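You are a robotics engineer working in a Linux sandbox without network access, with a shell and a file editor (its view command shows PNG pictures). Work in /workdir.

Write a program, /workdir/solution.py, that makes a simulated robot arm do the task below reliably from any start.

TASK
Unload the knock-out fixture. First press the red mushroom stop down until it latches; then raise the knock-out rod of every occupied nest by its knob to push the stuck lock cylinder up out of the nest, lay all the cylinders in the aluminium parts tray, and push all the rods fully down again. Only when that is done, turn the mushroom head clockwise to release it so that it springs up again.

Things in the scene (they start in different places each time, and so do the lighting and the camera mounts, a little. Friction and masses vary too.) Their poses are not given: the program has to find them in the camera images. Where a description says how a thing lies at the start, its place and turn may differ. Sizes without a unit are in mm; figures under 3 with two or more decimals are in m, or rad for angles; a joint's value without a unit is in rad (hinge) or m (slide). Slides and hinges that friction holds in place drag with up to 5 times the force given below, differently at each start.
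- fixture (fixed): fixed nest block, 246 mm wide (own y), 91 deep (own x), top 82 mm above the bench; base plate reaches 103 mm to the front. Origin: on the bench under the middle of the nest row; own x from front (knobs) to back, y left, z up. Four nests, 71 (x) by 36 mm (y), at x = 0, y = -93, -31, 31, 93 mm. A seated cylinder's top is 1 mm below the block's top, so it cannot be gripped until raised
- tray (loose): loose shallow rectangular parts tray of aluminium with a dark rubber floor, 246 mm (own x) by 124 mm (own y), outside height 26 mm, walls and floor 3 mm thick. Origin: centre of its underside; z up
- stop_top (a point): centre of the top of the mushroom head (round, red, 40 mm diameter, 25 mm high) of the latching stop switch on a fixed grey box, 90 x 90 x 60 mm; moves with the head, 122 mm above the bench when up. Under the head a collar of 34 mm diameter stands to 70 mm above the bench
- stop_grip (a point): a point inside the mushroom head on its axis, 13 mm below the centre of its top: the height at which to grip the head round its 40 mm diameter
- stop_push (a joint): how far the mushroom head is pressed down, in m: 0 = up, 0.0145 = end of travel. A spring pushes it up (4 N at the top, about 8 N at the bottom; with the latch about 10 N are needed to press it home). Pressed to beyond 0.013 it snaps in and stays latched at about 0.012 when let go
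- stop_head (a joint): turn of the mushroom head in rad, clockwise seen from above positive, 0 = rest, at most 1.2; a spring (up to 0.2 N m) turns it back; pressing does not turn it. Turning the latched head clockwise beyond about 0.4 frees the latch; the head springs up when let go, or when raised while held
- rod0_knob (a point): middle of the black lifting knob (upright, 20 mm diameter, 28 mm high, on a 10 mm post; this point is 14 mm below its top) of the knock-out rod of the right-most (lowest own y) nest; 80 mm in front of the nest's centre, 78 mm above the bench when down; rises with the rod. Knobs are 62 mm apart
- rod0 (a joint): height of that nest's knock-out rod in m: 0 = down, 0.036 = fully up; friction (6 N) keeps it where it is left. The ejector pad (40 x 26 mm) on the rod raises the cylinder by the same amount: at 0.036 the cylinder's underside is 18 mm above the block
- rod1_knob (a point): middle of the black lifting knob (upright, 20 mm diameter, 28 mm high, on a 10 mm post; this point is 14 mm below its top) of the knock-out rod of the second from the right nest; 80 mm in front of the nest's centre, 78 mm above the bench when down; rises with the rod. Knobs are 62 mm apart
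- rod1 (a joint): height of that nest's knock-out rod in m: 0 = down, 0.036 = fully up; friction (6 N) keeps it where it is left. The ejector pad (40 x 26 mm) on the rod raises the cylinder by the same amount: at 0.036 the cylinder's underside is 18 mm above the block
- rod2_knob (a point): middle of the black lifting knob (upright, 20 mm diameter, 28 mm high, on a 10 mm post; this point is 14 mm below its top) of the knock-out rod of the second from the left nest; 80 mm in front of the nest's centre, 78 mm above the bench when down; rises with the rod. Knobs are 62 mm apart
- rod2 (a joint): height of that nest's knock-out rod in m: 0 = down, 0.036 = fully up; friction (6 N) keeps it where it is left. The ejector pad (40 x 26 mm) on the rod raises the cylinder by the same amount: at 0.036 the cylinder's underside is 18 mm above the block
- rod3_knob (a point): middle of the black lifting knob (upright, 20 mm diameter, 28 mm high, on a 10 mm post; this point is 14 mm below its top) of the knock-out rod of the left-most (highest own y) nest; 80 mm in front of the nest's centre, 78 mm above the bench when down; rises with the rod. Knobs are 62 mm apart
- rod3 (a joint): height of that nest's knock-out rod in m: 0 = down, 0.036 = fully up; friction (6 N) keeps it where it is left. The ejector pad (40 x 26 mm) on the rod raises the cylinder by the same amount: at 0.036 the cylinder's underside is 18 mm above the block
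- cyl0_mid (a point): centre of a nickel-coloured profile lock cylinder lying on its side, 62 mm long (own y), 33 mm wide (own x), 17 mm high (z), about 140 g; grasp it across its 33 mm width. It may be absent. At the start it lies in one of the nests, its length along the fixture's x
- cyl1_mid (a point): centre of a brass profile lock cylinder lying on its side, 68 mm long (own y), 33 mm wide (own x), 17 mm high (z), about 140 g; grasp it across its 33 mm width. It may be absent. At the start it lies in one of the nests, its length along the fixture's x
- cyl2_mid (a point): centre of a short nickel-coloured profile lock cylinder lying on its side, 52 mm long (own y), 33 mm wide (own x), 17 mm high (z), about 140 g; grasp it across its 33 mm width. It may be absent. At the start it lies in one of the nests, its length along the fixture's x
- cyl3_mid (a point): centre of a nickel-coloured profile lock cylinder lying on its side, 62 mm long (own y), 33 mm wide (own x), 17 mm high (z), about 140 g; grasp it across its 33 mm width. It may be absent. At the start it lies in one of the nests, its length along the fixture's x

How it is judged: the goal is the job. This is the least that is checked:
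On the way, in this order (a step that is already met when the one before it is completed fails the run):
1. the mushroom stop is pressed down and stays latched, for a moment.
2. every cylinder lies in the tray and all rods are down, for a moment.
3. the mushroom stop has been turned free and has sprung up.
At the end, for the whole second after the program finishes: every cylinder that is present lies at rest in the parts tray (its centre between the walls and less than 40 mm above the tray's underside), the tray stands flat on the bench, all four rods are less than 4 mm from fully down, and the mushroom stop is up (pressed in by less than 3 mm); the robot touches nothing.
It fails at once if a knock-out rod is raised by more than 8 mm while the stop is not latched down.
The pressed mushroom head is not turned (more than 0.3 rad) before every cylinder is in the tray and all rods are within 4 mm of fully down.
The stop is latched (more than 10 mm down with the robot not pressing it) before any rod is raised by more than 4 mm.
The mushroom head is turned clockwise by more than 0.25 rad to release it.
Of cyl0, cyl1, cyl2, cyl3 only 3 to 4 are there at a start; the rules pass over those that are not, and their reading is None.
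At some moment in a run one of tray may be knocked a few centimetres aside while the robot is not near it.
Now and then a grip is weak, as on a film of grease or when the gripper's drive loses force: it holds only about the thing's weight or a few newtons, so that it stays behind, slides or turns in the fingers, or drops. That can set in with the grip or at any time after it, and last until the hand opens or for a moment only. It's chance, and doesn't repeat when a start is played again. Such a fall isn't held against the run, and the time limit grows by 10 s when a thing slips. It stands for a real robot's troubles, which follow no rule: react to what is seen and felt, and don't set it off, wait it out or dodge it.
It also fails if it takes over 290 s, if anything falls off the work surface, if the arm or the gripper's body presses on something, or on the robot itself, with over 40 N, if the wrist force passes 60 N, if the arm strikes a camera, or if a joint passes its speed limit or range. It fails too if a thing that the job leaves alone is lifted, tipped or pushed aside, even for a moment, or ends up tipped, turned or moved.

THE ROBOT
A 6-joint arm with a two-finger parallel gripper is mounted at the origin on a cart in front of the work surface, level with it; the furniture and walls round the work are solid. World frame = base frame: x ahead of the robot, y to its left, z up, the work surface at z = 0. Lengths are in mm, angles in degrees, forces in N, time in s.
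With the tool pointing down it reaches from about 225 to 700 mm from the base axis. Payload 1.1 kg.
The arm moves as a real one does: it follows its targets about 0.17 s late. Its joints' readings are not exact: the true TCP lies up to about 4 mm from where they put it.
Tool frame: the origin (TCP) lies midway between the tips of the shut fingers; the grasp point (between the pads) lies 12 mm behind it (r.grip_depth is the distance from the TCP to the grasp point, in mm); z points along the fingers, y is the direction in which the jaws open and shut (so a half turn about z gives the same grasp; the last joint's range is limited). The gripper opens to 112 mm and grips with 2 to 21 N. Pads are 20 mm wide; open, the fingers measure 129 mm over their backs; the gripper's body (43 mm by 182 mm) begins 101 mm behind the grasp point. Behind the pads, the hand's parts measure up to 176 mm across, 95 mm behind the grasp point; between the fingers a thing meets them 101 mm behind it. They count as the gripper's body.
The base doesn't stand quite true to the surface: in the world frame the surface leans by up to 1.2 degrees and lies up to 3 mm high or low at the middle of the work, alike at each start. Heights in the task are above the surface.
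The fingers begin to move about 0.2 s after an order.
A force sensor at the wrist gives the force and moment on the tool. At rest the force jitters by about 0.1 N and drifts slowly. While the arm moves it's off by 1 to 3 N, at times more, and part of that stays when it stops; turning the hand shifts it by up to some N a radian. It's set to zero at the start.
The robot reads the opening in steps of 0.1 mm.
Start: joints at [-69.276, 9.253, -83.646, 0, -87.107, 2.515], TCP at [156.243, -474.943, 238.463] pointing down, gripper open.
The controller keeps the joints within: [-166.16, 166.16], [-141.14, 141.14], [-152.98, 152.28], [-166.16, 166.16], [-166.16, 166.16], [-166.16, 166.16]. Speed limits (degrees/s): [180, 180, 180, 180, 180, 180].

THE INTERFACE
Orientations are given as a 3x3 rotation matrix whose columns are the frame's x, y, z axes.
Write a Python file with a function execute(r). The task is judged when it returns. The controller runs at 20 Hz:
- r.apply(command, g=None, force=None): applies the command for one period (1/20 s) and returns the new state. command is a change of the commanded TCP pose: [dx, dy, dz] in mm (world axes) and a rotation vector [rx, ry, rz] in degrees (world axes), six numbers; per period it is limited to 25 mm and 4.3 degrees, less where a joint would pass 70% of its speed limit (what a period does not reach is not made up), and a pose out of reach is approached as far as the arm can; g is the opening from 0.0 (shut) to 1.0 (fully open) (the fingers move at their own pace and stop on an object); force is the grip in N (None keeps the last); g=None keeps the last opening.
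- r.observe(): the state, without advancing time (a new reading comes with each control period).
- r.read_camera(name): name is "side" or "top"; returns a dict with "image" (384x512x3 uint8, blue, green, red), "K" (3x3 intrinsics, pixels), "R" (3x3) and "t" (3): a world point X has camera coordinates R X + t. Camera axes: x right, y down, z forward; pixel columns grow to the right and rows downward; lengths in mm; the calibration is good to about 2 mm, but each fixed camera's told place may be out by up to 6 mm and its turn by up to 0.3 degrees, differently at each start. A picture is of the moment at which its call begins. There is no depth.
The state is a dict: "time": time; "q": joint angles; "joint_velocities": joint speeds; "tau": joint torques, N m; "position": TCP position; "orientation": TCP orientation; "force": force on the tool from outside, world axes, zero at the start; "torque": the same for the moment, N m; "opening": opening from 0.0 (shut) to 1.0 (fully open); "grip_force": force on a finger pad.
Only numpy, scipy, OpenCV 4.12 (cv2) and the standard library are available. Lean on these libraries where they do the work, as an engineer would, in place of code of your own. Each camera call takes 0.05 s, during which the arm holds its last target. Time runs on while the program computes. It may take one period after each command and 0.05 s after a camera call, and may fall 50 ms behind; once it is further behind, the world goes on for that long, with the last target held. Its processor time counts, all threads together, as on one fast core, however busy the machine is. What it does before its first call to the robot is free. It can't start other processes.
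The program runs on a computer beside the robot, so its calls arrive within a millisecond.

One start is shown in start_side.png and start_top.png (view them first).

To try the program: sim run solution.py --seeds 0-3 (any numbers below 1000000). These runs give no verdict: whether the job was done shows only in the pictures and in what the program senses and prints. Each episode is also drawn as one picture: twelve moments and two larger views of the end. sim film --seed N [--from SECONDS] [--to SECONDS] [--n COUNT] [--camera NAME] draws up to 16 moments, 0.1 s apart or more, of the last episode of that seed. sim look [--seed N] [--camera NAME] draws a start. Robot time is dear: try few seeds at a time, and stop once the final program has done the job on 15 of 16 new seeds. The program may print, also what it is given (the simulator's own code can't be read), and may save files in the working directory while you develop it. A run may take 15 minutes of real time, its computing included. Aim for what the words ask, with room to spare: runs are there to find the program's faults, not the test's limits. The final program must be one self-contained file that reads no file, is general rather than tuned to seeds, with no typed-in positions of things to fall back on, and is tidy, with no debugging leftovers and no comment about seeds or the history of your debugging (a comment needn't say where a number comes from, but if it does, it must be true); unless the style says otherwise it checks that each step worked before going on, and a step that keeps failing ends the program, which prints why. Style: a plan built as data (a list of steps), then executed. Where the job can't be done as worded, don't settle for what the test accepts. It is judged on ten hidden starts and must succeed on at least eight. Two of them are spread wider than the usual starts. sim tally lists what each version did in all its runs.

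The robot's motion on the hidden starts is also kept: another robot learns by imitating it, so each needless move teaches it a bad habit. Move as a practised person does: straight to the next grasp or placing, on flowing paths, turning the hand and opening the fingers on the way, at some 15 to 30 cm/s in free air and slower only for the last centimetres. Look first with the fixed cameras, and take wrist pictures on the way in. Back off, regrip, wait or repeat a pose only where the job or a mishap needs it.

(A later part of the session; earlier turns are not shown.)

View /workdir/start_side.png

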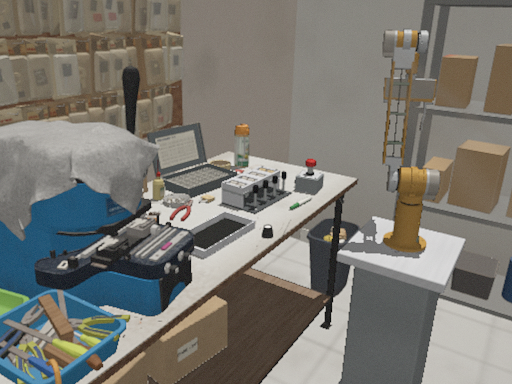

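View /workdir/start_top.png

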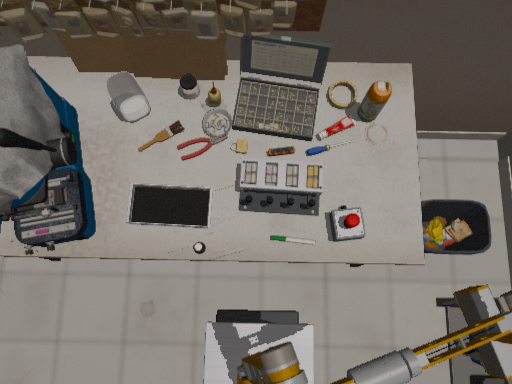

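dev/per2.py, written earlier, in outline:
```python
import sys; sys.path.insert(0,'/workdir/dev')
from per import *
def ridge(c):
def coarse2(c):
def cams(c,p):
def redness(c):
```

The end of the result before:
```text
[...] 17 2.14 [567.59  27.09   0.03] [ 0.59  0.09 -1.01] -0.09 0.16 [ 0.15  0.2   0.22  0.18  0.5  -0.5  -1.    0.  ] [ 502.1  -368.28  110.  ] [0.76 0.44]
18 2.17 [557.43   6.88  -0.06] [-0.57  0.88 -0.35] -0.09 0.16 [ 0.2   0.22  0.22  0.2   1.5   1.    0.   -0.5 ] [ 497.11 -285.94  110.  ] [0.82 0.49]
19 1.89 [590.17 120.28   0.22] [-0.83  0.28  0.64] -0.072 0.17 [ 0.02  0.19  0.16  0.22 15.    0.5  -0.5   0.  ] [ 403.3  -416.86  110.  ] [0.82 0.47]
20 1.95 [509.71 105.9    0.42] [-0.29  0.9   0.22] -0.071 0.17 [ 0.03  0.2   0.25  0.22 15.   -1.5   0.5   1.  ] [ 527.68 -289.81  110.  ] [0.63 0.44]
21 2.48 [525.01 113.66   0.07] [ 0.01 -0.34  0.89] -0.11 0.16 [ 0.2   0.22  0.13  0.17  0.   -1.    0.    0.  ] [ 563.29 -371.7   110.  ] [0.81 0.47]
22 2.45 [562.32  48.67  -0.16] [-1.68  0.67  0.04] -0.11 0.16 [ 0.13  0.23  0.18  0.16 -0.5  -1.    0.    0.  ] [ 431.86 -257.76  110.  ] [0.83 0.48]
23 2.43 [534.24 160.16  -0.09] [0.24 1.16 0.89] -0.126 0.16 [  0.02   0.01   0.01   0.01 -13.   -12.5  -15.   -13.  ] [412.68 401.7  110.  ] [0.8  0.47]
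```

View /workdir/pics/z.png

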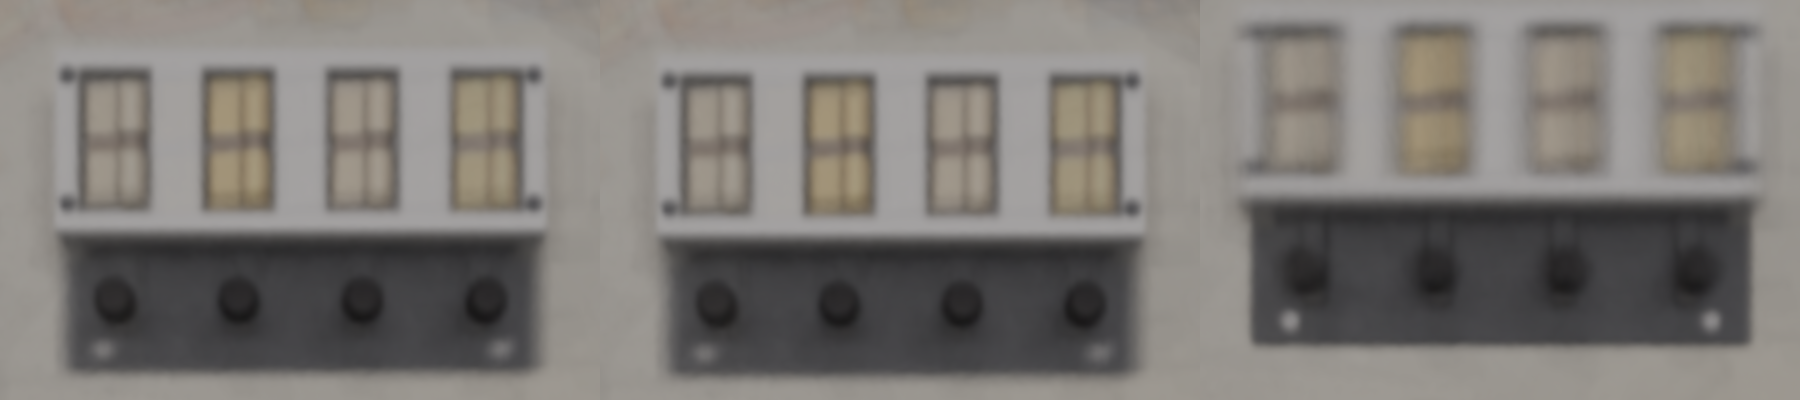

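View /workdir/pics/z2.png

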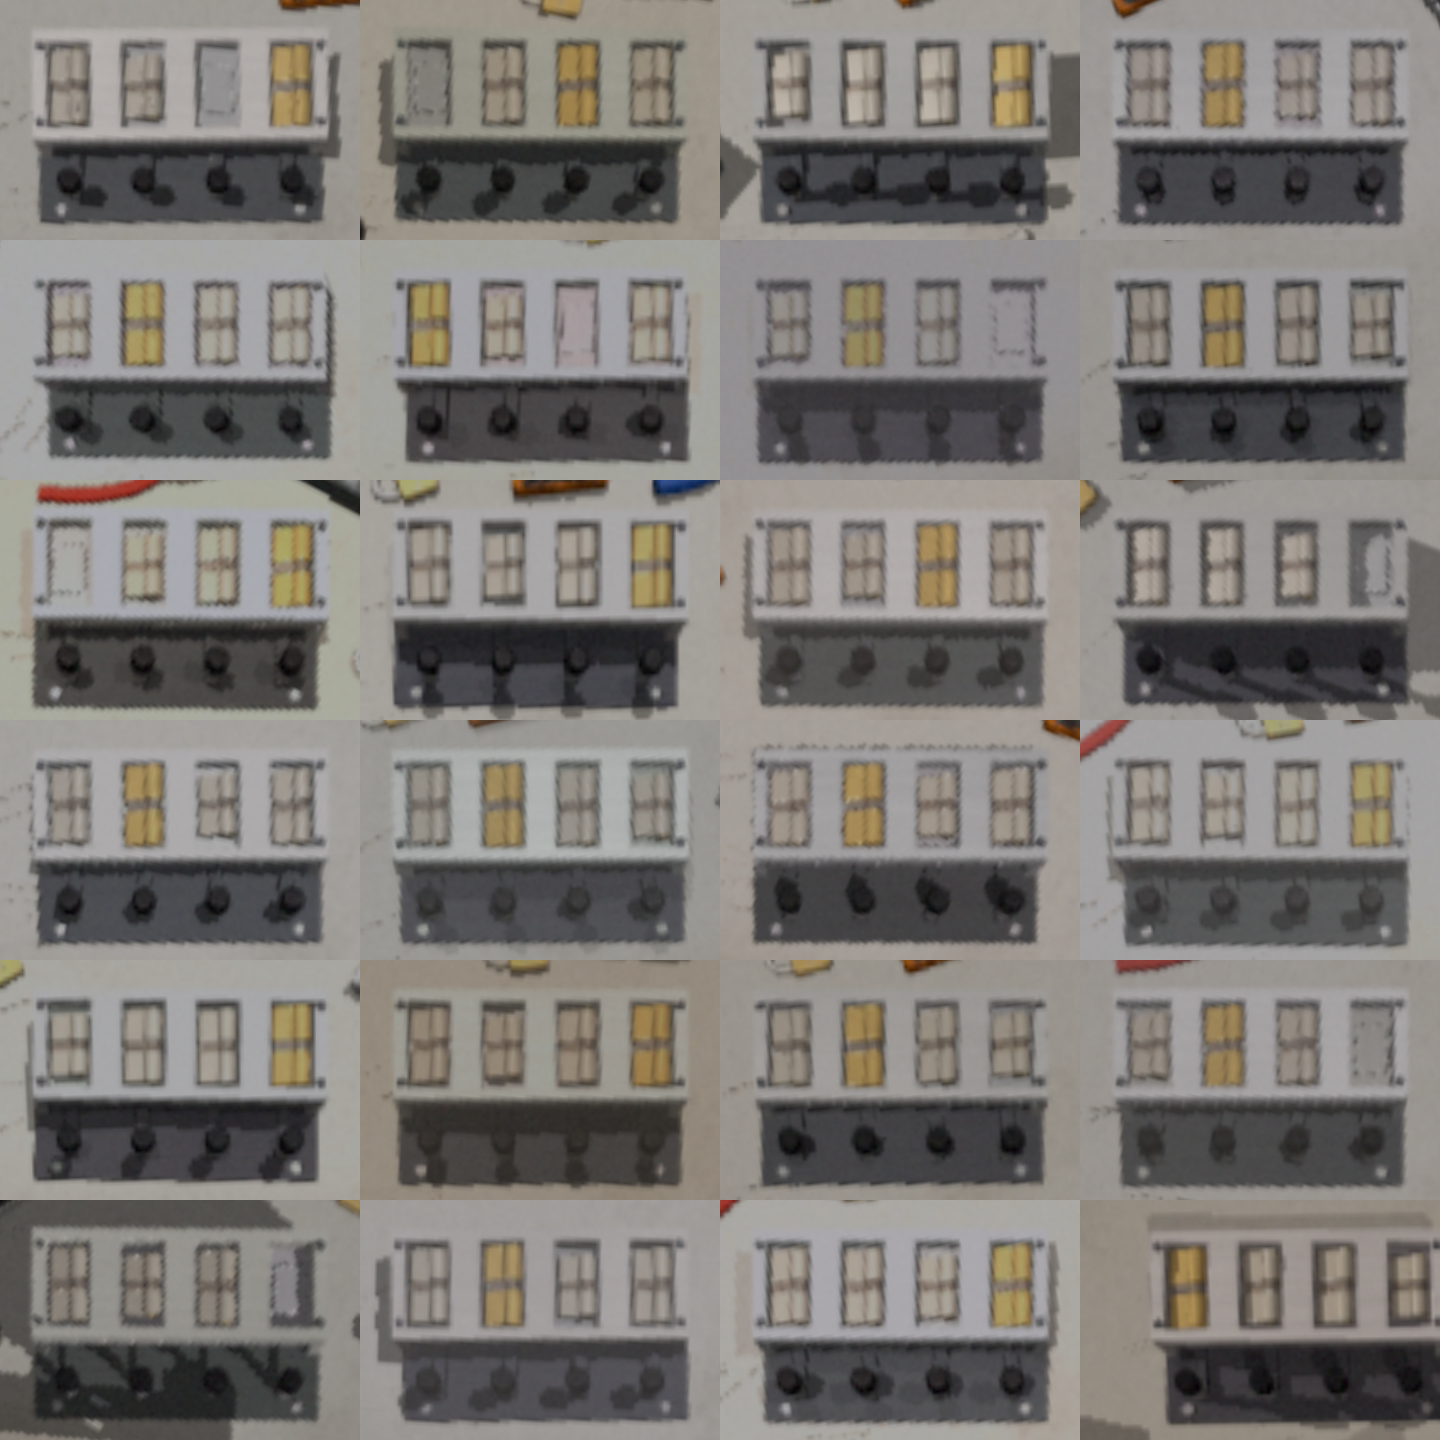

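```bash
cd /workdir; cat > dev/e1.py <<'E'
import sys; sys.path.insert(0,'/workdir/dev')
from per2 import *
from scipy.spatial.transform import Rotation as Ro
def Rz(a): return np.array([[np.cos(a),np.sin(a),0],[np.sin(a),-np.cos(a),0],[0,0,-1]])
def execute(r):
    c=r.read_camera('top'); sd=r.read_camera('side'); b=coarse2(c); p,f=fine(c,b[1:]); S=stop(c)[0][1]
    s=r.observe(); st=dict(p=s['position'].copy(),R=s['orientation'].copy()); log=[]; pics={'0':(c,sd,s)}
    def tick(P,R,g=None,force=None,tag=''):
        s=r.apply(np.r_[P-st['p'],Ro.from_matrix(R@st['R'].T).as_rotvec(degrees=True)],g,force); st['p']=P; st['R']=R
        log.append(dict(s,cmd=P,tag=tag)); return s
    def move(P,a,v=200,g=None,force=None,tag='',guard=None,lin=False):
        P=np.array(P,float);p0=st['p'];R0=st['R'];w=Ro.from_matrix(Rz(a)@R0.T).as_rotvec()
        n=int(max(np.linalg.norm(P-p0)/v*(1 if lin else 1.6),np.linalg.norm(w)/.8)*20)+1
        for i in range(1,n+1):
            u=i/n; u=u if lin else .5-.5*np.cos(np.pi*u)
            s=tick(p0+u*(P-p0),Ro.from_rotvec(w*u).as_matrix()@R0,g,force,tag)
            if guard and guard(s): return
    def hold(n,g=None,force=None,tag='hold'):
        for i in range(n): tick(st['p'],st['R'],g,force,tag)
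    def snap(n): pics[n]=(r.read_camera('top'),r.read_camera('side'),r.observe())
    a=p[2]
    move([S[0],S[1],200],a,g=0,force=21); move([S[0],S[1],140],a); hold(8); snap('stop')
    f0=r.observe()['force'][2]
    move([S[0],S[1],95],a,15,tag='press',guard=lambda s:s['force'][2]-f0>18,lin=True); hold(6,tag='press'); snap('pressed')
    move([S[0],S[1],160],a,100,tag='up'); hold(4);snap('latched')
    K=place(p,[-80,-93,0]); move([K[0],K[1],150],a,g=50/112); move([K[0],K[1],66],a,100); hold(8); snap('knob')
    hold(25,g=0,tag='close'); snap('grip'); f0=r.observe()['force'][2]
    move([K[0],K[1],110],a,20,tag='lift',guard=lambda s:s['force'][2]-f0<-35,lin=True); hold(6,tag='lift'); snap('lifted')
    hold(15,g=55/112,tag='open'); move([K[0],K[1],145],a); K=place(p,[0,-93,0]); move([K[0],K[1],145],a); move([K[0],K[1],102],a); hold(6); snap('cyl')
    hold(20,g=0,tag='close2'); move([K[0],K[1],160],a,100,tag='lift2'); hold(10,tag='lift2'); snap('carry')
    move([K[0],K[1],95],a,30,tag='put',guard=lambda s:s['force'][2]-f0>5,lin=True); hold(5,tag='put'); hold(15,g=.5); move([K[0],K[1],160],a)
    pickle.dump((log,pics,p,S),open('/workdir/data/e1.pkl','wb'))
E
sim run dev/e1.py --seeds 0; python3 - <<'E'
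import sys; sys.path.insert(0,'dev')
from per2 import *
np.set_printoptions(precision=2,suppress=True,linewidth=200)
log,pics,p,S=pickle.load(open('data/e1.pkl','rb'))
for i,l in enumerate(log):
    if l['tag'] or i%5==0: print(round(l['time'],2),l['tag'],l['cmd'].round(1),(l['position']-l['cmd']).round(1),l['force'].round(1),l['torque'],round(l['opening']*112,1),round(l['grip_force'],1)) if (i%2==0 or l['tag'] in('close',)) else 0
rows=[]
for k in ['stop','latched','knob','lifted','cyl','carry']:
    t,s,st=pics[k]; o=[]
    for c in (t,s):
        u,v=project(c,st['position']+[0,0,50]).astype(int); o.append(cv2.resize(c['image'][v-55:v+55,u-55:u+55],None,fx=4,fy=4,interpolation=cv2.INTER_CUBIC))
        q=(project(c,st['position'])-[u-55,v-55]+.5)*4; cv2.circle(o[-1],tuple(q.astype(int)),2,(0,255,0),-1)
    rows.append(np.hstack(o))
cv2.imwrite('pics/z.png',np.hstack([np.vstack(rows[:3]),np.vstack(rows[3:])]))
E
```

View /workdir/pics/z.png

```text
seed 0: ran (32.14 s, 0.14 s of it while the program computed)
  peaks (forces smoothed over 0.04 s; joint_speed as a share of its limit): {'wrist_N': 21.79, 'joint_speed': 0.21}
seed 0 drawn, picture: /workdir/pics/film_29_0.png
1 run
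0.29  [ 158.7 -475.   238.4] [-0.1 -0.1  0. ] [ 0.2 -0.3 -0.1] [-0.01 -0.01 -0.  ] 112.0 0.0
0.79  [ 163.9 -463.3  237.8] [-4.5 -6.1  1.5] [-0.2  0.5 -0.3] [ 0.02 -0.01  0.  ] 70.8 0.0
1.29  [ 177.4 -432.6  236.4] [ -7.5 -11.5   0.8] [-0.8 -0.3  0. ] [-0.01  0.   -0.  ] 4.0 0.0
1.79  [ 198.6 -384.4  234.1] [ -9.8 -16.9   1.1] [-1.   0.4 -0.4] [ 0.01 -0.    0.  ] 0.4 0.0
2.29  [ 226.6 -321.   231.1] [-11.8 -21.6   1.3] [-0.6  0.7  0.1] [0.01 0.03 0.  ] 0.4 0.0
2.79  [ 259.8 -245.5  227.5] [-13.1 -25.5   1.6] [-1.2  0.4 -0.7] [0.01 0.05 0.01] 0.4 0.0
3.29  [ 296.8 -161.5  223.6] [-14.1 -28.    1.7] [-1.9 -0.2 -0.4] [0.   0.07 0.01] 0.4 0.0
3.79  [335.8 -73.  219.4] [-15.6 -28.9   2.1] [-2.7 -0.9  0.1] [-0.01  0.08  0.01] 0.4 0.0
4.29  [374.9  15.7 215.2] [-17.2 -28.9   0.5] [-3.5 -0.4 -0.1] [-0.    0.1   0.02] 0.4 0.0
4.79  [412.2 100.4 211.2] [-16.4 -28.5   0.7] [-4.2 -1.1 -0.6] [-0.01  0.13  0.03] 0.4 0.0
5.29  [445.9 176.9 207.6] [-13.3 -25.5   1.2] [-3.7 -1.8 -0.5] [-0.04  0.13  0.03] 0.4 0.0
5.79  [474.4 241.6 204.5] [-11.  -19.9   0.9] [-4.3 -2.5  0.3] [-0.05  0.14  0.03] 0.4 0.0
6.29  [496.3 291.5 202.2] [ -8.8 -14.6   0.7] [-5.4 -2.7  0.3] [-0.05  0.15  0.04] 0.4 0.0
6.79  [510.7 324.  200.7] [-6.3 -8.7  0.5] [-5.2 -2.6 -0.3] [-0.07  0.17  0.04] 0.4 0.0
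7.29  [516.7 337.6 200. ] [-3.6 -2.5  0.2] [-5.1 -2.5 -0.5] [-0.08  0.16  0.05] 0.4 0.0
7.79  [516.9 338.  145.7] [-1.2  1.  27. ] [-4.9 -2.   0.1] [-0.08  0.16  0.04] 0.4 0.0
7.99 hold [516.9 338.  140. ] [-2.1  0.4  6. ] [-5.7 -3.  -0.7] [-0.08  0.16  0.04] 0.4 0.0
8.09 hold [516.9 338.  140. ] [-2.2  0.3  2.2] [-4.9 -2.1 -0. ] [-0.07  0.16  0.04] 0.4 0.0
8.19 hold [516.9 338.  140. ] [-2.1  0.4  1.2] [-4.8 -2.3  0.1] [-0.08  0.15  0.03] 0.4 0.0
8.29 hold [516.9 338.  140. ] [-2.1  0.3  0.7] [-5.  -2.4  0. ] [-0.08  0.16  0.05] 0.4 0.0
8.49 press [516.9 338.  138.5] [-2.3  0.2  1.8] [-5.  -2.5  0.2] [-0.08  0.17  0.05] 0.4 0.0
8.59 press [516.9 338.  137. ] [-2.3  0.2  2.5] [-5.  -2.5 -0.1] [-0.08  0.15  0.04] 0.4 0.0
8.69 press [516.9 338.  135.6] [-2.4  0.2  2.6] [-5.2 -2.6  0. ] [-0.08  0.16  0.04] 0.4 0.0
8.79 press [516.9 338.  134.1] [-2.5  0.2  2.5] [-4.7 -2.5 -0.1] [-0.08  0.15  0.04] 0.4 0.0
8.89 press [516.9 338.  132.6] [-2.5  0.2  2.5] [-5.1 -2.5 -0. ] [-0.07  0.16  0.04] 0.4 0.0
8.99 press [516.9 338.  131.1] [-2.5  0.2  2.5] [-5.2 -2.8  0.4] [-0.08  0.16  0.04] 0.4 0.0
9.09 press [516.9 338.  129.7] [-2.5  0.2  2.5] [-5.5 -2.8  0.1] [-0.08  0.17  0.05] 0.4 0.0
9.19 press [516.9 338.  128.2] [-2.5  0.2  2.5] [-5.  -3.   0.1] [-0.09  0.16  0.05] 0.4 0.0
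9.29 press [516.9 338.  126.7] [-2.5  0.2  2.5] [-4.8 -2.6 -0. ] [-0.08  0.16  0.04] 0.4 0.0
9.39 press [516.9 338.  125.2] [-2.5  0.2  2.5] [-5.2 -2.4  0.1] [-0.08  0.16  0.04] 0.4 0.0
9.49 press [516.9 338.  123.8] [-2.5  0.2  2.5] [-5.1 -2.6 -0.2] [-0.08  0.16  0.04] 0.4 0.0
9.59 press [516.9 338.  122.3] [-2.5  0.2  2.5] [-4.8 -2.7  0.1] [-0.07  0.17  0.04] 0.4 0.0
9.69 press [516.9 338.  120.8] [-2.5  0.2  2.5] [-4.9 -2.8 -0. ] [-0.1   0.17  0.05] 0.4 0.0
9.79 press [516.9 338.  119.3] [-2.5  0.2  3.2] [-5.4 -2.7  1.7] [-0.09  0.17  0.04] 0.4 0.9
9.89 press [516.9 338.  117.9] [-2.5  0.2  4.4] [-5.4 -2.9  3.1] [-0.08  0.19  0.05] 0.4 1.5
9.99 press [516.9 338.  116.4] [-2.4  0.2  4.6] [-5.5 -2.6  3.3] [-0.08  0.19  0.05] 0.4 1.7
10.09 press [516.9 338.  114.9] [-2.4  0.3  5.3] [-6.1 -2.9  6.3] [-0.16  0.38  0.04] 0.4 3.0
10.19 press [516.9 338.  113.4] [-2.3  0.3  6.5] [-6.6 -3.1  8.5] [-0.25  0.53  0.04] 0.4 4.1
10.29 press [516.9 338.  112. ] [-2.2  0.4  7.7] [-7.5 -4.1 10.5] [-0.36  0.7   0.04] 0.4 5.2
10.39 press [516.9 338.  110.5] [-2.2  0.5  8.9] [-8.1 -4.  10.5] [-0.43  0.84  0.04] 0.4 5.0
10.49 press [516.9 338.  109. ] [-2.2  0.5  9.4] [-8.1 -4.3 11.5] [-0.45  0.84  0.03] 0.4 5.8
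10.59 press [516.9 338.  107.5] [-2.1  0.5 10.3] [-8.7 -4.5 13.4] [-0.51  0.95  0.04] 0.4 6.6
10.69 press [516.9 338.  106.1] [-2.   0.6 11.4] [-8.9 -4.9 13.5] [-0.61  1.06  0.03] 0.4 6.0
10.79 press [516.9 338.  104.6] [-1.7  0.7  8.2] [-6.8 -4.1  5.7] [-0.23  0.32  0.04] 0.4 2.9
10.89 press [516.9 338.  103.1] [-1.6  0.7  6.6] [-5.4 -3.   7. ] [-0.18  0.24  0.04] 0.4 3.3
10.99 press [516.9 338.  101.6] [-1.6  0.7  6.7] [-5.6 -2.9  6.7] [-0.17  0.29  0.04] 0.4 3.5
11.09 press [516.9 338.  100.2] [-1.5  0.8  7.7] [-6.2 -3.4  9. ] [-0.3   0.45  0.05] 0.4 4.5
11.19 press [516.9 338.   98.7] [-1.4  0.8  9.1] [-7.5 -4.  11.4] [-0.4   0.64  0.04] 0.4 5.8
11.29 press [516.9 338.   97.2] [-1.3  0.9 10.5] [-8.7 -4.6 13.7] [-0.5   0.87  0.04] 0.4 7.0
11.39 press [516.9 338.   95.7] [-1.2  0.9 11.9] [-9.6 -5.  16.2] [-0.6   1.09  0.03] 0.4 8.2
11.49 press [516.9 338.   95. ] [-1.1  1.  12.6] [-10.7  -5.3  17.9] [-0.69  1.29  0.03] 0.4 9.2
11.59 press [516.9 338.   95. ] [-1.   1.  12.5] [-11.2  -5.5  19.9] [-0.74  1.45  0.03] 0.4 9.9
11.69 press [516.9 338.   95. ] [-1.   1.1 12.5] [-11.3  -6.2  20.4] [-0.87  1.43  0.02] 0.4 10.1
11.89 up [516.9 338.   95.4] [-1.   1.1 12.2] [-10.8  -6.4  20.3] [-0.91  1.43  0.02] 0.4 10.2
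11.99 up [516.9 338.   98.2] [-1.   1.1  9.3] [-11.1  -6.2  20.5] [-0.89  1.45  0.02] 0.4 10.2
12.09 up [516.9 338.  103.7] [-1.1  1.   3.9] [-9.8 -5.5 18.1] [-0.75  1.22  0.02] 0.4 9.1
12.19 up [516.9 338.  111.2] [-1.4  0.8 -3.5] [-7.  -3.9 11. ] [-0.38  0.59  0.03] 0.4 5.6
12.29 up [516.9 338.  120.3] [ -1.6   0.5 -11.5] [-5.6 -1.9  6.1] [0.14 0.31 0.05] 0.4 3.4
12.39 up [516.9 338.  129.9] [ -3.1   0.2 -18.8] [-5.2 -1.6 -1.1] [-0.04  0.14  0.04] 0.4 0.0
12.49 up [516.9 338.  139.4] [ -6.1  -2.  -22.1] [-5.2 -1.8 -0.5] [-0.09  0.16  0.04] 0.4 0.0
12.59 up [516.9 338.  147.8] [ -3.3  -0.3 -19.1] [-5.1 -2.2 -0.2] [-0.09  0.15  0.05] 0.4 0.0
12.69 up [516.9 338.  154.4] [ -2.9   0.3 -14.7] [-5.4 -2.7 -0.1] [-0.07  0.16  0.04] 0.4 0.0
12.79 up [516.9 338.  158.6] [ -2.5   0.4 -10. ] [-5.3 -2.  -0.2] [-0.06  0.16  0.03] 0.4 0.0
12.89 up [516.9 338.  160. ] [-2.4  0.4 -5.2] [-5.1 -3.  -0. ] [-0.1   0.15  0.05] 0.4 0.0
12.99 hold [516.9 338.  160. ] [-2.4  0.4 -1.8] [-4.8 -3.1  0.1] [-0.1   0.15  0.04] 0.4 0.0
13.09 hold [516.9 338.  160. ] [-2.5  0.3 -0.7] [-4.8 -2.4 -0.1] [-0.07  0.15  0.04] 0.4 0.0
13.59  [515.1 322.4 159.6] [-0.8 10.8  2.1] [-4.7 -2.4 -0.5] [-0.07  0.16  0.04] 21.5 0.0
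14.09  [508.7 263.5 158. ] [ 0.3 22.6  1. ] [-5.7 -2.1  0.5] [-0.07  0.16  0.04] 50.1 0.0
14.59  [499.  175.5 155.6] [ 1.2 30.1  1.3] [-4.7 -2.2 -0.4] [-0.08  0.16  0.04] 50.1 0.0
15.09  [488.7  81.3 153.1] [ 1.2 29.8  1.3] [-5.7 -1.6  0.2] [-0.07  0.17  0.04] 50.1 0.0
15.59  [480.4   5.3 151.1] [ 0.1 21.8  1.1] [-4.6 -3.  -0. ] [-0.09  0.16  0.04] 50.1 0.0
16.09  [476.2 -32.8 150.1] [-1.5  8.3  0.3] [-4.7 -2.2 -0. ] [-0.07  0.16  0.04] 50.1 0.0
16.59  [475.9 -35.  136.8] [-2.2  0.3  9.9] [-5.3 -2.5 -0. ] [-0.07  0.17  0.04] 50.1 0.0
17.09  [475.9 -35.   91.4] [-2.4  0.2 15.4] [-4.8 -2.6  0.6] [-0.07  0.16  0.05] 50.1 0.0
17.59  [475.9 -35.   66. ] [-2.5  0.2  3.9] [-5.2 -2.1 -0.8] [-0.08  0.17  0.05] 50.1 0.0
17.69 hold [475.9 -35.   66. ] [-2.5  0.2  1.4] [-5.4 -2.4 -0.4] [-0.08  0.17  0.05] 50.1 0.0
17.79 hold [475.9 -35.   66. ] [-2.4  0.2  0.6] [-5.3 -2.3 -0.1] [-0.07  0.17  0.04] 50.1 0.0
17.89 hold [475.9 -35.   66. ] [-2.3  0.1  0.4] [-5.2 -2.  -0.1] [-0.07  0.16  0.05] 50.1 0.0
17.99 hold [475.9 -35.   66. ] [-2.3  0.2  0.3] [-5.2 -2.1  0. ] [-0.06  0.17  0.05] 50.1 0.0
18.14 close [475.9 -35.   66. ] [-2.4  0.2  0.2] [-5.1 -2.3  0.1] [-0.07  0.17  0.04] 50.1 0.0
18.19 close [475.9 -35.   66. ] [-2.4  0.1  0.2] [-5.2 -2.3  0. ] [-0.07  0.16  0.04] 50.1 0.0
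18.24 close [475.9 -35.   66. ] [-2.4  0.2  0.2] [-5.1 -2.3 -0.2] [-0.06  0.16  0.04] 50.1 0.0
18.29 close [475.9 -35.   66. ] [-2.4  0.1  0.1] [-5.  -2.2 -0.1] [-0.07  0.16  0.05] 50.1 0.0
18.34 close [475.9 -35.   66. ] [-2.4  0.2  0.1] [-5.1 -2.4 -0.1] [-0.07  0.17  0.05] 47.1 0.0
18.39 close [475.9 -35.   66. ] [-2.4  0.2  0.1] [-5.1 -2.4 -0. ] [-0.07  0.17  0.04] 41.7 0.0
18.44 close [475.9 -35.   66. ] [-2.4  0.2  0.1] [-5.  -2.3 -0.1] [-0.07  0.15  0.05] 35.5 0.0
18.49 close [475.9 -35.   66. ] [-2.4  0.2  0.1] [-5.1 -2.3  0. ] [-0.07  0.16  0.04] 28.8 0.0
18.54 close [475.9 -35.   66. ] [-2.4  0.1  0.1] [-5.4 -1.2 -0.3] [-0.37  0.13  0.04] 22.1 1.8
18.59 close [475.9 -35.   66. ] [-2.3 -1.1  0.2] [-4.8 -4.  -0.3] [-0.32  0.09  0.05] 19.5 21.0
18.64 close [475.9 -35.   66. ] [-2.3 -1.2  0.2] [-4.9 -3.9 -0.2] [-0.31  0.08  0.05] 19.5 21.0
18.69 close [475.9 -35.   66. ] [-2.3 -1.2  0.2] [-4.8 -3.8 -0.3] [-0.33  0.1   0.05] 19.5 21.0
18.74 close [475.9 -35.   66. ] [-2.3 -1.2  0.2] [-4.8 -3.9 -0.1] [-0.33  0.09  0.05] 19.5 21.0
18.79 close [475.9 -35.   66. ] [-2.3 -1.2  0.1] [-4.7 -3.9 -0.2] [-0.33  0.09  0.06] 19.5 21.0
18.84 close [475.9 -35.   66. ] [-2.3 -1.1  0.2] [-4.9 -3.8 -0.3] [-0.33  0.1   0.05] 19.5 21.0
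18.89 close [475.9 -35.   66. ] [-2.3 -1.1  0.1] [-4.7 -3.7 -0.1] [-0.32  0.09  0.05] 19.5 21.0
18.94 close [475.9 -35.   66. ] [-2.3 -1.2  0.2] [-4.7 -4.  -0.1] [-0.33  0.09  0.05] 19.5 21.0
18.99 close [475.9 -35.   66. ] [-2.3 -1.1  0.1] [-4.8 -3.9 -0.2] [-0.33  0.09  0.06] 19.5 21.0
19.04 close [475.9 -35.   66. ] [-2.3 -1.1  0.2] [-4.8 -4.  -0.2] [-0.36  0.09  0.05] 19.5 21.0
19.09 close [475.9 -35.   66. ] [-2.3 -1.1  0.2] [-4.7 -4.3 -0.2] [-0.39  0.09  0.06] 19.5 21.0
19.14 close [475.9 -35.   66. ] [-2.3 -1.1  0.1] [-4.8 -4.3 -0.1] [-0.42  0.09  0.06] 19.5 21.0
19.19 close [475.9 -35.   66. ] [-2.3 -1.1  0.2] [-4.8 -4.2 -0. ] [-0.44  0.09  0.06] 19.5 21.0
19.24 close [475.9 -35.   66. ] [-2.3 -1.1  0.1] [-4.7 -4.2  0. ] [-0.46  0.07  0.07] 19.5 21.0
19.29 close [475.9 -35.   66. ] [-2.3 -1.1  0.2] [-4.7 -4.5 -0.1] [-0.48  0.07  0.07] 19.5 21.0
19.34 close [475.9 -35.   66. ] [-2.3 -1.1  0.1] [-4.6 -4.4 -0.1] [-0.5   0.05  0.08] 19.5 21.0
19.49 lift [475.9 -35.   67. ] [-2.3 -1.1 -0.8] [-4.2 -4.8 -0.1] [-0.54  0.02  0.08] 19.5 21.0
19.59 lift [475.9 -35.   68.9] [-2.3 -1.1 -2.8] [-3.4 -4.7 -0.8] [-0.56 -0.17  0.09] 19.5 21.0
19.69 lift [475.9 -35.   70.9] [-2.4 -1.1 -4.7] [-1.1 -5.1 -2.9] [-0.63 -0.63  0.09] 19.5 21.0
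19.79 lift [475.9 -35.   72.8] [-2.4 -1.1 -6.6] [ 1.1 -5.4 -7.4] [-0.72 -1.1   0.09] 19.5 21.0
19.89 lift [475.9 -35.   74.8] [-2.4 -1.1 -8.5] [  3.2  -5.8 -11.3] [-0.78 -1.51  0.1 ] 19.5 21.0
19.99 lift [475.9 -35.   76.8] [ -2.4  -1.1 -10.4] [  5.3  -6.1 -14.7] [-0.84 -1.91  0.1 ] 19.5 21.0
20.09 lift [475.9 -35.   78.7] [ -2.5  -1.  -11.2] [  5.6  -6.  -14.8] [-0.82 -1.96  0.11] 19.5 21.0
20.19 lift [475.9 -35.   80.7] [ -2.5  -1.  -11.5] [  5.5  -6.1 -14.5] [-0.82 -1.97  0.1 ] 19.5 21.0
20.29 lift [475.9 -35.   82.6] [ -2.6  -1.  -11.6] [  5.3  -6.3 -14.8] [-0.83 -1.95  0.11] 19.5 21.0
20.39 lift [475.9 -35.   84.6] [ -2.6  -1.  -11.7] [  5.4  -6.3 -14.5] [-0.83 -1.96  0.11] 19.5 21.0
20.49 lift [475.9 -35.   86.5] [ -2.7  -1.  -11.8] [  5.3  -6.2 -15. ] [-0.83 -1.96  0.11] 19.5 21.0
20.59 lift [475.9 -35.   88.5] [ -2.7  -1.  -11.8] [  5.9  -6.1 -14.9] [-0.81 -1.96  0.11] 19.5 21.0
20.69 lift [475.9 -35.   90.4] [ -2.7  -1.  -11.9] [  5.7  -6.  -15. ] [-0.81 -1.96  0.12] 19.5 21.0
20.79 lift [475.9 -35.   92.4] [ -2.8  -1.  -12. ] [  5.2  -6.2 -14.7] [-0.81 -1.94  0.11] 19.5 21.0
20.89 lift [475.9 -35.   94.4] [ -2.8  -1.  -12.1] [  5.1  -6.4 -14.9] [-0.8  -1.94  0.11] 19.5 21.0
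20.99 lift [475.9 -35.   96.3] [ -2.8  -1.  -12.1] [  5.   -6.3 -14.7] [-0.82 -1.93  0.12] 19.5 21.0
21.09 lift [475.9 -35.   98.3] [ -2.9  -0.9 -12.2] [  5.4  -6.1 -14.8] [-0.81 -1.94  0.11] 19.5 21.0
21.19 lift [475.9 -35.  100.2] [ -2.9  -0.9 -12.3] [  5.3  -6.  -14.4] [-0.79 -1.92  0.12] 19.5 21.0
21.29 lift [475.9 -35.  102.2] [ -3.   -0.9 -12.3] [  5.1  -5.5 -14.8] [-0.8  -1.93  0.11] 19.5 21.0
21.39 lift [475.9 -35.  104.1] [ -3.   -0.9 -12.4] [  4.9  -5.8 -14.5] [-0.79 -1.92  0.12] 19.5 21.0
21.49 lift [475.9 -35.  106.1] [ -3.1  -0.9 -12.5] [  4.7  -5.7 -15. ] [-0.8  -1.91  0.12] 19.5 21.0
21.59 lift [475.9 -35.  108. ] [ -3.1  -0.9 -12.6] [  5.1  -5.8 -15.1] [-0.8  -1.92  0.12] 19.5 21.0
21.69 lift [475.9 -35.  110. ] [ -3.1  -0.9 -12.6] [  4.8  -5.7 -14.8] [-0.78 -1.9   0.13] 19.5 21.0
21.79 lift [475.9 -35.  110. ] [ -3.2  -0.9 -10.8] [  5.   -5.3 -14.5] [-0.78 -1.89  0.12] 19.5 21.0
21.89 lift [475.9 -35.  110. ] [-3.2 -0.9 -9.9] [  4.8  -5.9 -14.5] [-0.78 -1.88  0.12] 19.5 21.0
21.99 lift [475.9 -35.  110. ] [-3.2 -0.9 -9.6] [  4.9  -5.8 -14.3] [-0.77 -1.87  0.12] 19.5 21.0
22.19 open [475.9 -35.  110. ] [-3.2 -0.9 -9.4] [  4.9  -5.6 -14.4] [-0.78 -1.88  0.12] 19.5 21.0
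22.29 open [475.9 -35.  110. ] [-3.2 -0.9 -9.4] [  4.8  -5.8 -14.5] [-0.77 -1.88  0.12] 19.5 21.0
22.39 open [475.9 -35.  110. ] [-8.   1.6 -5.4] [-5.4 -2.3 -0.4] [-0.1   0.17  0.05] 27.8 0.0
22.49 open [475.9 -35.  110. ] [-4.4  2.2 -2.6] [-5.1 -2.4  0.1] [-0.08  0.14  0.04] 40.7 0.0
22.59 open [475.9 -35.  110. ] [-3.5  2.  -1. ] [-5.2 -2.5  0.2] [-0.08  0.17  0.05] 52.3 0.0
22.69 open [475.9 -35.  110. ] [-3.   1.4 -0.3] [-5.1 -2.6 -0.2] [-0.08  0.16  0.04] 54.7 0.0
22.79 open [475.9 -35.  110. ] [-2.8  0.7 -0. ] [-4.8 -2.4 -0.4] [-0.08  0.15  0.04] 55.0 0.0
22.89  [475.9 -35.  112.3] [-2.6  0.5 -2.2] [-4.8 -2.  -0.1] [-0.07  0.16  0.05] 55.0 0.0
23.39  [501.6 -32.6 145. ] [-23.1  -1.6   1.1] [-5.8 -2.5 -0.1] [-0.09  0.2   0.04] 55.0 0.0
23.89  [555.6 -27.6 136.9] [-6.7 -0.3  9.6] [-4.7 -2.4  0. ] [-0.08  0.14  0.04] 55.0 0.0
24.19 hold [555.6 -27.6 102. ] [-1.1  0.2 13.5] [-5.1 -2.6 -0.5] [-0.09  0.16  0.04] 55.0 0.0
24.29 hold [555.6 -27.6 102. ] [-2.   0.2  4.6] [-4.8 -2.8 -0.6] [-0.08  0.17  0.05] 55.0 0.0
24.39 hold [555.6 -27.6 102. ] [-2.   0.2  1.8] [-5.1 -2.6  0.1] [-0.08  0.15  0.04] 55.0 0.0
24.59 close2 [555.6 -27.6 102. ] [-2.1  0.2  0.7] [-5.  -2.3  0.5] [-0.07  0.16  0.04] 55.0 0.0
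24.69 close2 [555.6 -27.6 102. ] [-2.2  0.2  0.5] [-5.3 -2.3  0.2] [-0.07  0.16  0.04] 55.0 0.0
24.79 close2 [555.6 -27.6 102. ] [-2.3  0.2  0.4] [-5.4 -2.4  0.2] [-0.07  0.18  0.04] 52.1 0.0
24.89 close2 [555.6 -27.6 102. ] [-2.4  0.2  0.2] [-5.3 -2.2  0.1] [-0.07  0.17  0.05] 40.4 0.0
24.99 close2 [555.6 -27.6 102. ] [-2.4  0.1  0.2] [-5.4 -2.7  0.1] [-0.1   0.17  0.05] 31.5 21.0
25.09 close2 [555.6 -27.6 102. ] [-2.4  0.1  0.2] [-5.2 -2.3  0.1] [-0.05  0.17  0.05] 31.5 21.0
25.19 close2 [555.6 -27.6 102. ] [-2.4  0.2  0.2] [-5.4 -2.1  0.4] [0.03 0.18 0.04] 30.7 21.2
25.29 close2 [555.6 -27.6 102. ] [-2.3  0.3  0.3] [-5.3 -2.4  1.1] [-0.02  0.16  0.04] 30.4 21.0
25.39 close2 [555.6 -27.6 102. ] [-2.3  0.3  0.3] [-5.2 -2.4  0.9] [-0.03  0.13  0.05] 30.4 21.0
25.49 close2 [555.6 -27.6 102. ] [-2.3  0.3  0.3] [-5.  -2.2  0.9] [-0.02  0.13  0.05] 30.4 21.0
25.59 lift2 [555.6 -27.6 102.4] [-2.3  0.3 -0.1] [-5.1 -2.3  1.1] [-0.03  0.13  0.05] 30.4 21.0
25.69 lift2 [555.6 -27.6 105.5] [-2.3  0.3 -3.2] [-5.3 -2.3  1.1] [-0.02  0.13  0.05] 30.4 21.0
25.79 lift2 [555.6 -27.6 111.4] [-3.4  0.3 -9. ] [-4.8 -2.3  0.6] [-0.04  0.05  0.04] 30.4 21.0
25.89 lift2 [555.6 -27.6 119.4] [ -5.7   0.2 -15.9] [-5.4 -2.2 -2.1] [-0.07  0.18  0.04] 30.4 21.0
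25.99 lift2 [555.6 -27.6 128.6] [ -5.3   0.3 -18.4] [-5.7 -2.4 -1.2] [-0.06  0.15  0.04] 30.4 21.0
26.09 lift2 [555.6 -27.6 138.1] [ -3.9   0.2 -17.7] [-5.  -3.  -1.3] [-0.08  0.14  0.04] 30.4 21.0
26.19 lift2 [555.6 -27.6 146.9] [ -3.    0.2 -15.9] [-5.7 -2.7 -2. ] [-0.07  0.15  0.04] 30.4 21.0
26.29 lift2 [555.6 -27.6 153.9] [ -2.6   0.2 -13.1] [-5.1 -2.3 -1.7] [-0.07  0.16  0.05] 30.4 21.0
26.39 lift2 [555.6 -27.6 158.4] [-2.4  0.2 -9.3] [-4.7 -3.3 -1. ] [-0.08  0.16  0.05] 30.4 21.0
26.49 lift2 [555.6 -27.6 160. ] [-2.3  0.2 -4.9] [-4.9 -2.4 -0.8] [-0.07  0.16  0.05] 30.4 21.0
26.59 lift2 [555.6 -27.6 160. ] [-2.3  0.2 -1.6] [-5.3 -2.7 -1.1] [-0.08  0.15  0.04] 30.4 21.0
26.69 lift2 [555.6 -27.6 160. ] [-2.5  0.2 -0.5] [-5.1 -2.4 -1.6] [-0.07  0.16  0.05] 30.4 21.0
26.79 lift2 [555.6 -27.6 160. ] [-2.6  0.2 -0.3] [-5.2 -2.6 -1.8] [-0.08  0.15  0.05] 30.4 21.0
26.89 lift2 [555.6 -27.6 160. ] [-2.6  0.2 -0.2] [-5.1 -2.6 -1.7] [-0.09  0.16  0.04] 30.4 21.0
26.99 lift2 [555.6 -27.6 160. ] [-2.6  0.2 -0.1] [-5.2 -2.6 -1.7] [-0.09  0.16  0.04] 30.4 21.0
27.19 put [555.6 -27.6 157. ] [-2.5  0.2  2.9] [-5.1 -2.7 -1.6] [-0.08  0.15  0.04] 30.4 21.0
27.29 put [555.6 -27.6 154.1] [-1.4  0.2  5.9] [-4.7 -2.5 -2. ] [-0.08  0.16  0.05] 30.4 21.0
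27.39 put [555.6 -27.6 151.1] [-0.5  0.2  7.9] [-4.8 -2.4 -1.7] [-0.07  0.14  0.04] 30.4 21.0
27.49 put [555.6 -27.6 148.2] [-1.   0.2  8.2] [-5.  -2.1 -0.8] [-0.07  0.17  0.05] 30.4 21.0
27.59 put [555.6 -27.6 145.2] [-1.5  0.2  7.6] [-5.1 -1.9 -1.1] [-0.07  0.15  0.05] 30.4 21.0
27.69 put [555.6 -27.6 142.3] [-1.9  0.2  6.6] [-5.  -2.5 -1.8] [-0.07  0.16  0.04] 30.4 21.0
27.79 put [555.6 -27.6 139.3] [-2.2  0.2  5.8] [-5.1 -2.3 -1.2] [-0.07  0.17  0.05] 30.4 21.0
27.89 put [555.6 -27.6 136.4] [-2.3  0.3  5.4] [-4.9 -2.4 -1.3] [-0.06  0.16  0.05] 30.4 21.0
27.99 put [555.6 -27.6 133.4] [-2.4  0.3  5.1] [-5.2 -2.5 -1.3] [-0.07  0.16  0.05] 30.4 21.0
28.09 put [555.6 -27.6 130.5] [-2.4  0.3  5. ] [-4.6 -2.4 -1.4] [-0.06  0.14  0.04] 30.4 21.0
28.19 put [555.6 -27.6 127.5] [-2.4  0.2  4.9] [-5.1 -2.6 -1.4] [-0.08  0.15  0.04] 30.4 21.0
28.29 put [555.6 -27.6 124.5] [-2.4  0.2  4.9] [-5.2 -2.2 -1.2] [-0.07  0.16  0.05] 30.4 21.0
28.39 put [555.6 -27.6 121.6] [-2.4  0.2  4.9] [-4.7 -2.4 -1.2] [-0.07  0.14  0.05] 30.4 21.0
28.49 put [555.6 -27.6 118.6] [-2.4  0.3  4.9] [-4.8 -2.7 -1.5] [-0.07  0.15  0.04] 30.4 21.0
28.59 put [555.6 -27.6 115.7] [-2.4  0.3  4.9] [-4.9 -2.5 -1.8] [-0.07  0.15  0.04] 30.4 21.0
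28.69 put [555.6 -27.6 112.7] [-2.4  0.3  4.9] [-4.8 -2.2 -1.3] [-0.06  0.15  0.04] 30.4 21.0
28.79 put [555.6 -27.6 109.8] [-2.4  0.3  4.9] [-5.1 -2.4 -1.2] [-0.06  0.15  0.05] 30.4 21.0
28.89 put [555.6 -27.6 106.8] [-2.4  0.3  4.9] [-5.1 -2.7 -1.1] [-0.08  0.16  0.05] 30.4 21.0
28.99 put [555.6 -27.6 103.9] [-2.4  0.3  4.9] [-4.7 -2.6 -1.1] [-0.08  0.15  0.05] 30.4 21.0
29.09 put [555.6 -27.6 100.9] [-2.4  0.3  4.9] [-4.7 -2.7 -1.2] [-0.08  0.15  0.05] 30.4 21.0
29.19 put [555.6 -27.6  98. ] [-2.4  0.3  4.9] [-5.  -2.9 -1.2] [-0.08  0.15  0.04] 30.4 21.0
29.29 put [555.6 -27.6  95. ] [-2.5  0.2  7.1] [-5.3 -2.7  3.6] [-0.01  0.16  0.05] 30.4 21.0
29.39 put [555.6 -27.6  95. ] [-1.6  0.1  7. ] [-7.1 -2.5  8. ] [-0.01  0.51  0.07] 30.4 21.0
29.49 put [555.6 -27.6  95. ] [-0.9  0.1  7. ] [-7.2 -2.5  9.2] [0.   0.57 0.06] 30.4 21.0
29.59 hold [555.6 -27.6  95. ] [-0.7  0.1  6.9] [-7.5 -2.5  9.3] [0.01 0.59 0.06] 30.4 21.0
29.69 hold [555.6 -27.6  95. ] [-0.7  0.1  6.8] [-7.3 -2.6  9.2] [0.   0.6  0.06] 30.4 21.0
29.79 hold [555.6 -27.6  95. ] [0.2 0.2 4.7] [-5.3 -1.4  0.2] [-0.06  0.17  0.04] 33.4 0.0
29.89 hold [555.6 -27.6  95. ] [-2.6  0.3  0.4] [-5.2 -2.1 -0.6] [-0.06  0.18  0.05] 45.0 0.0
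29.99 hold [555.6 -27.6  95. ] [-2.7  0.3 -0.5] [-5.1 -2.  -0.3] [-0.07  0.17  0.05] 54.4 0.0
30.09 hold [555.6 -27.6  95. ] [-2.3  0.2 -0.7] [-5.  -2.7 -0. ] [-0.08  0.17  0.05] 55.8 0.0
30.19 hold [555.6 -27.6  95. ] [-2.1  0.2 -0.7] [-5.  -2.5  0.2] [-0.07  0.16  0.04] 56.0 0.0
30.29 hold [555.6 -27.6  95. ] [-2.1  0.2 -0.7] [-4.7 -2.3  0. ] [-0.07  0.16  0.04] 56.0 0.0
30.59  [555.6 -27.6 132.1] [ -5.3   0.2 -29.7] [-4.5 -2.6 -0.9] [-0.07  0.16  0.04] 56.0 0.0
```

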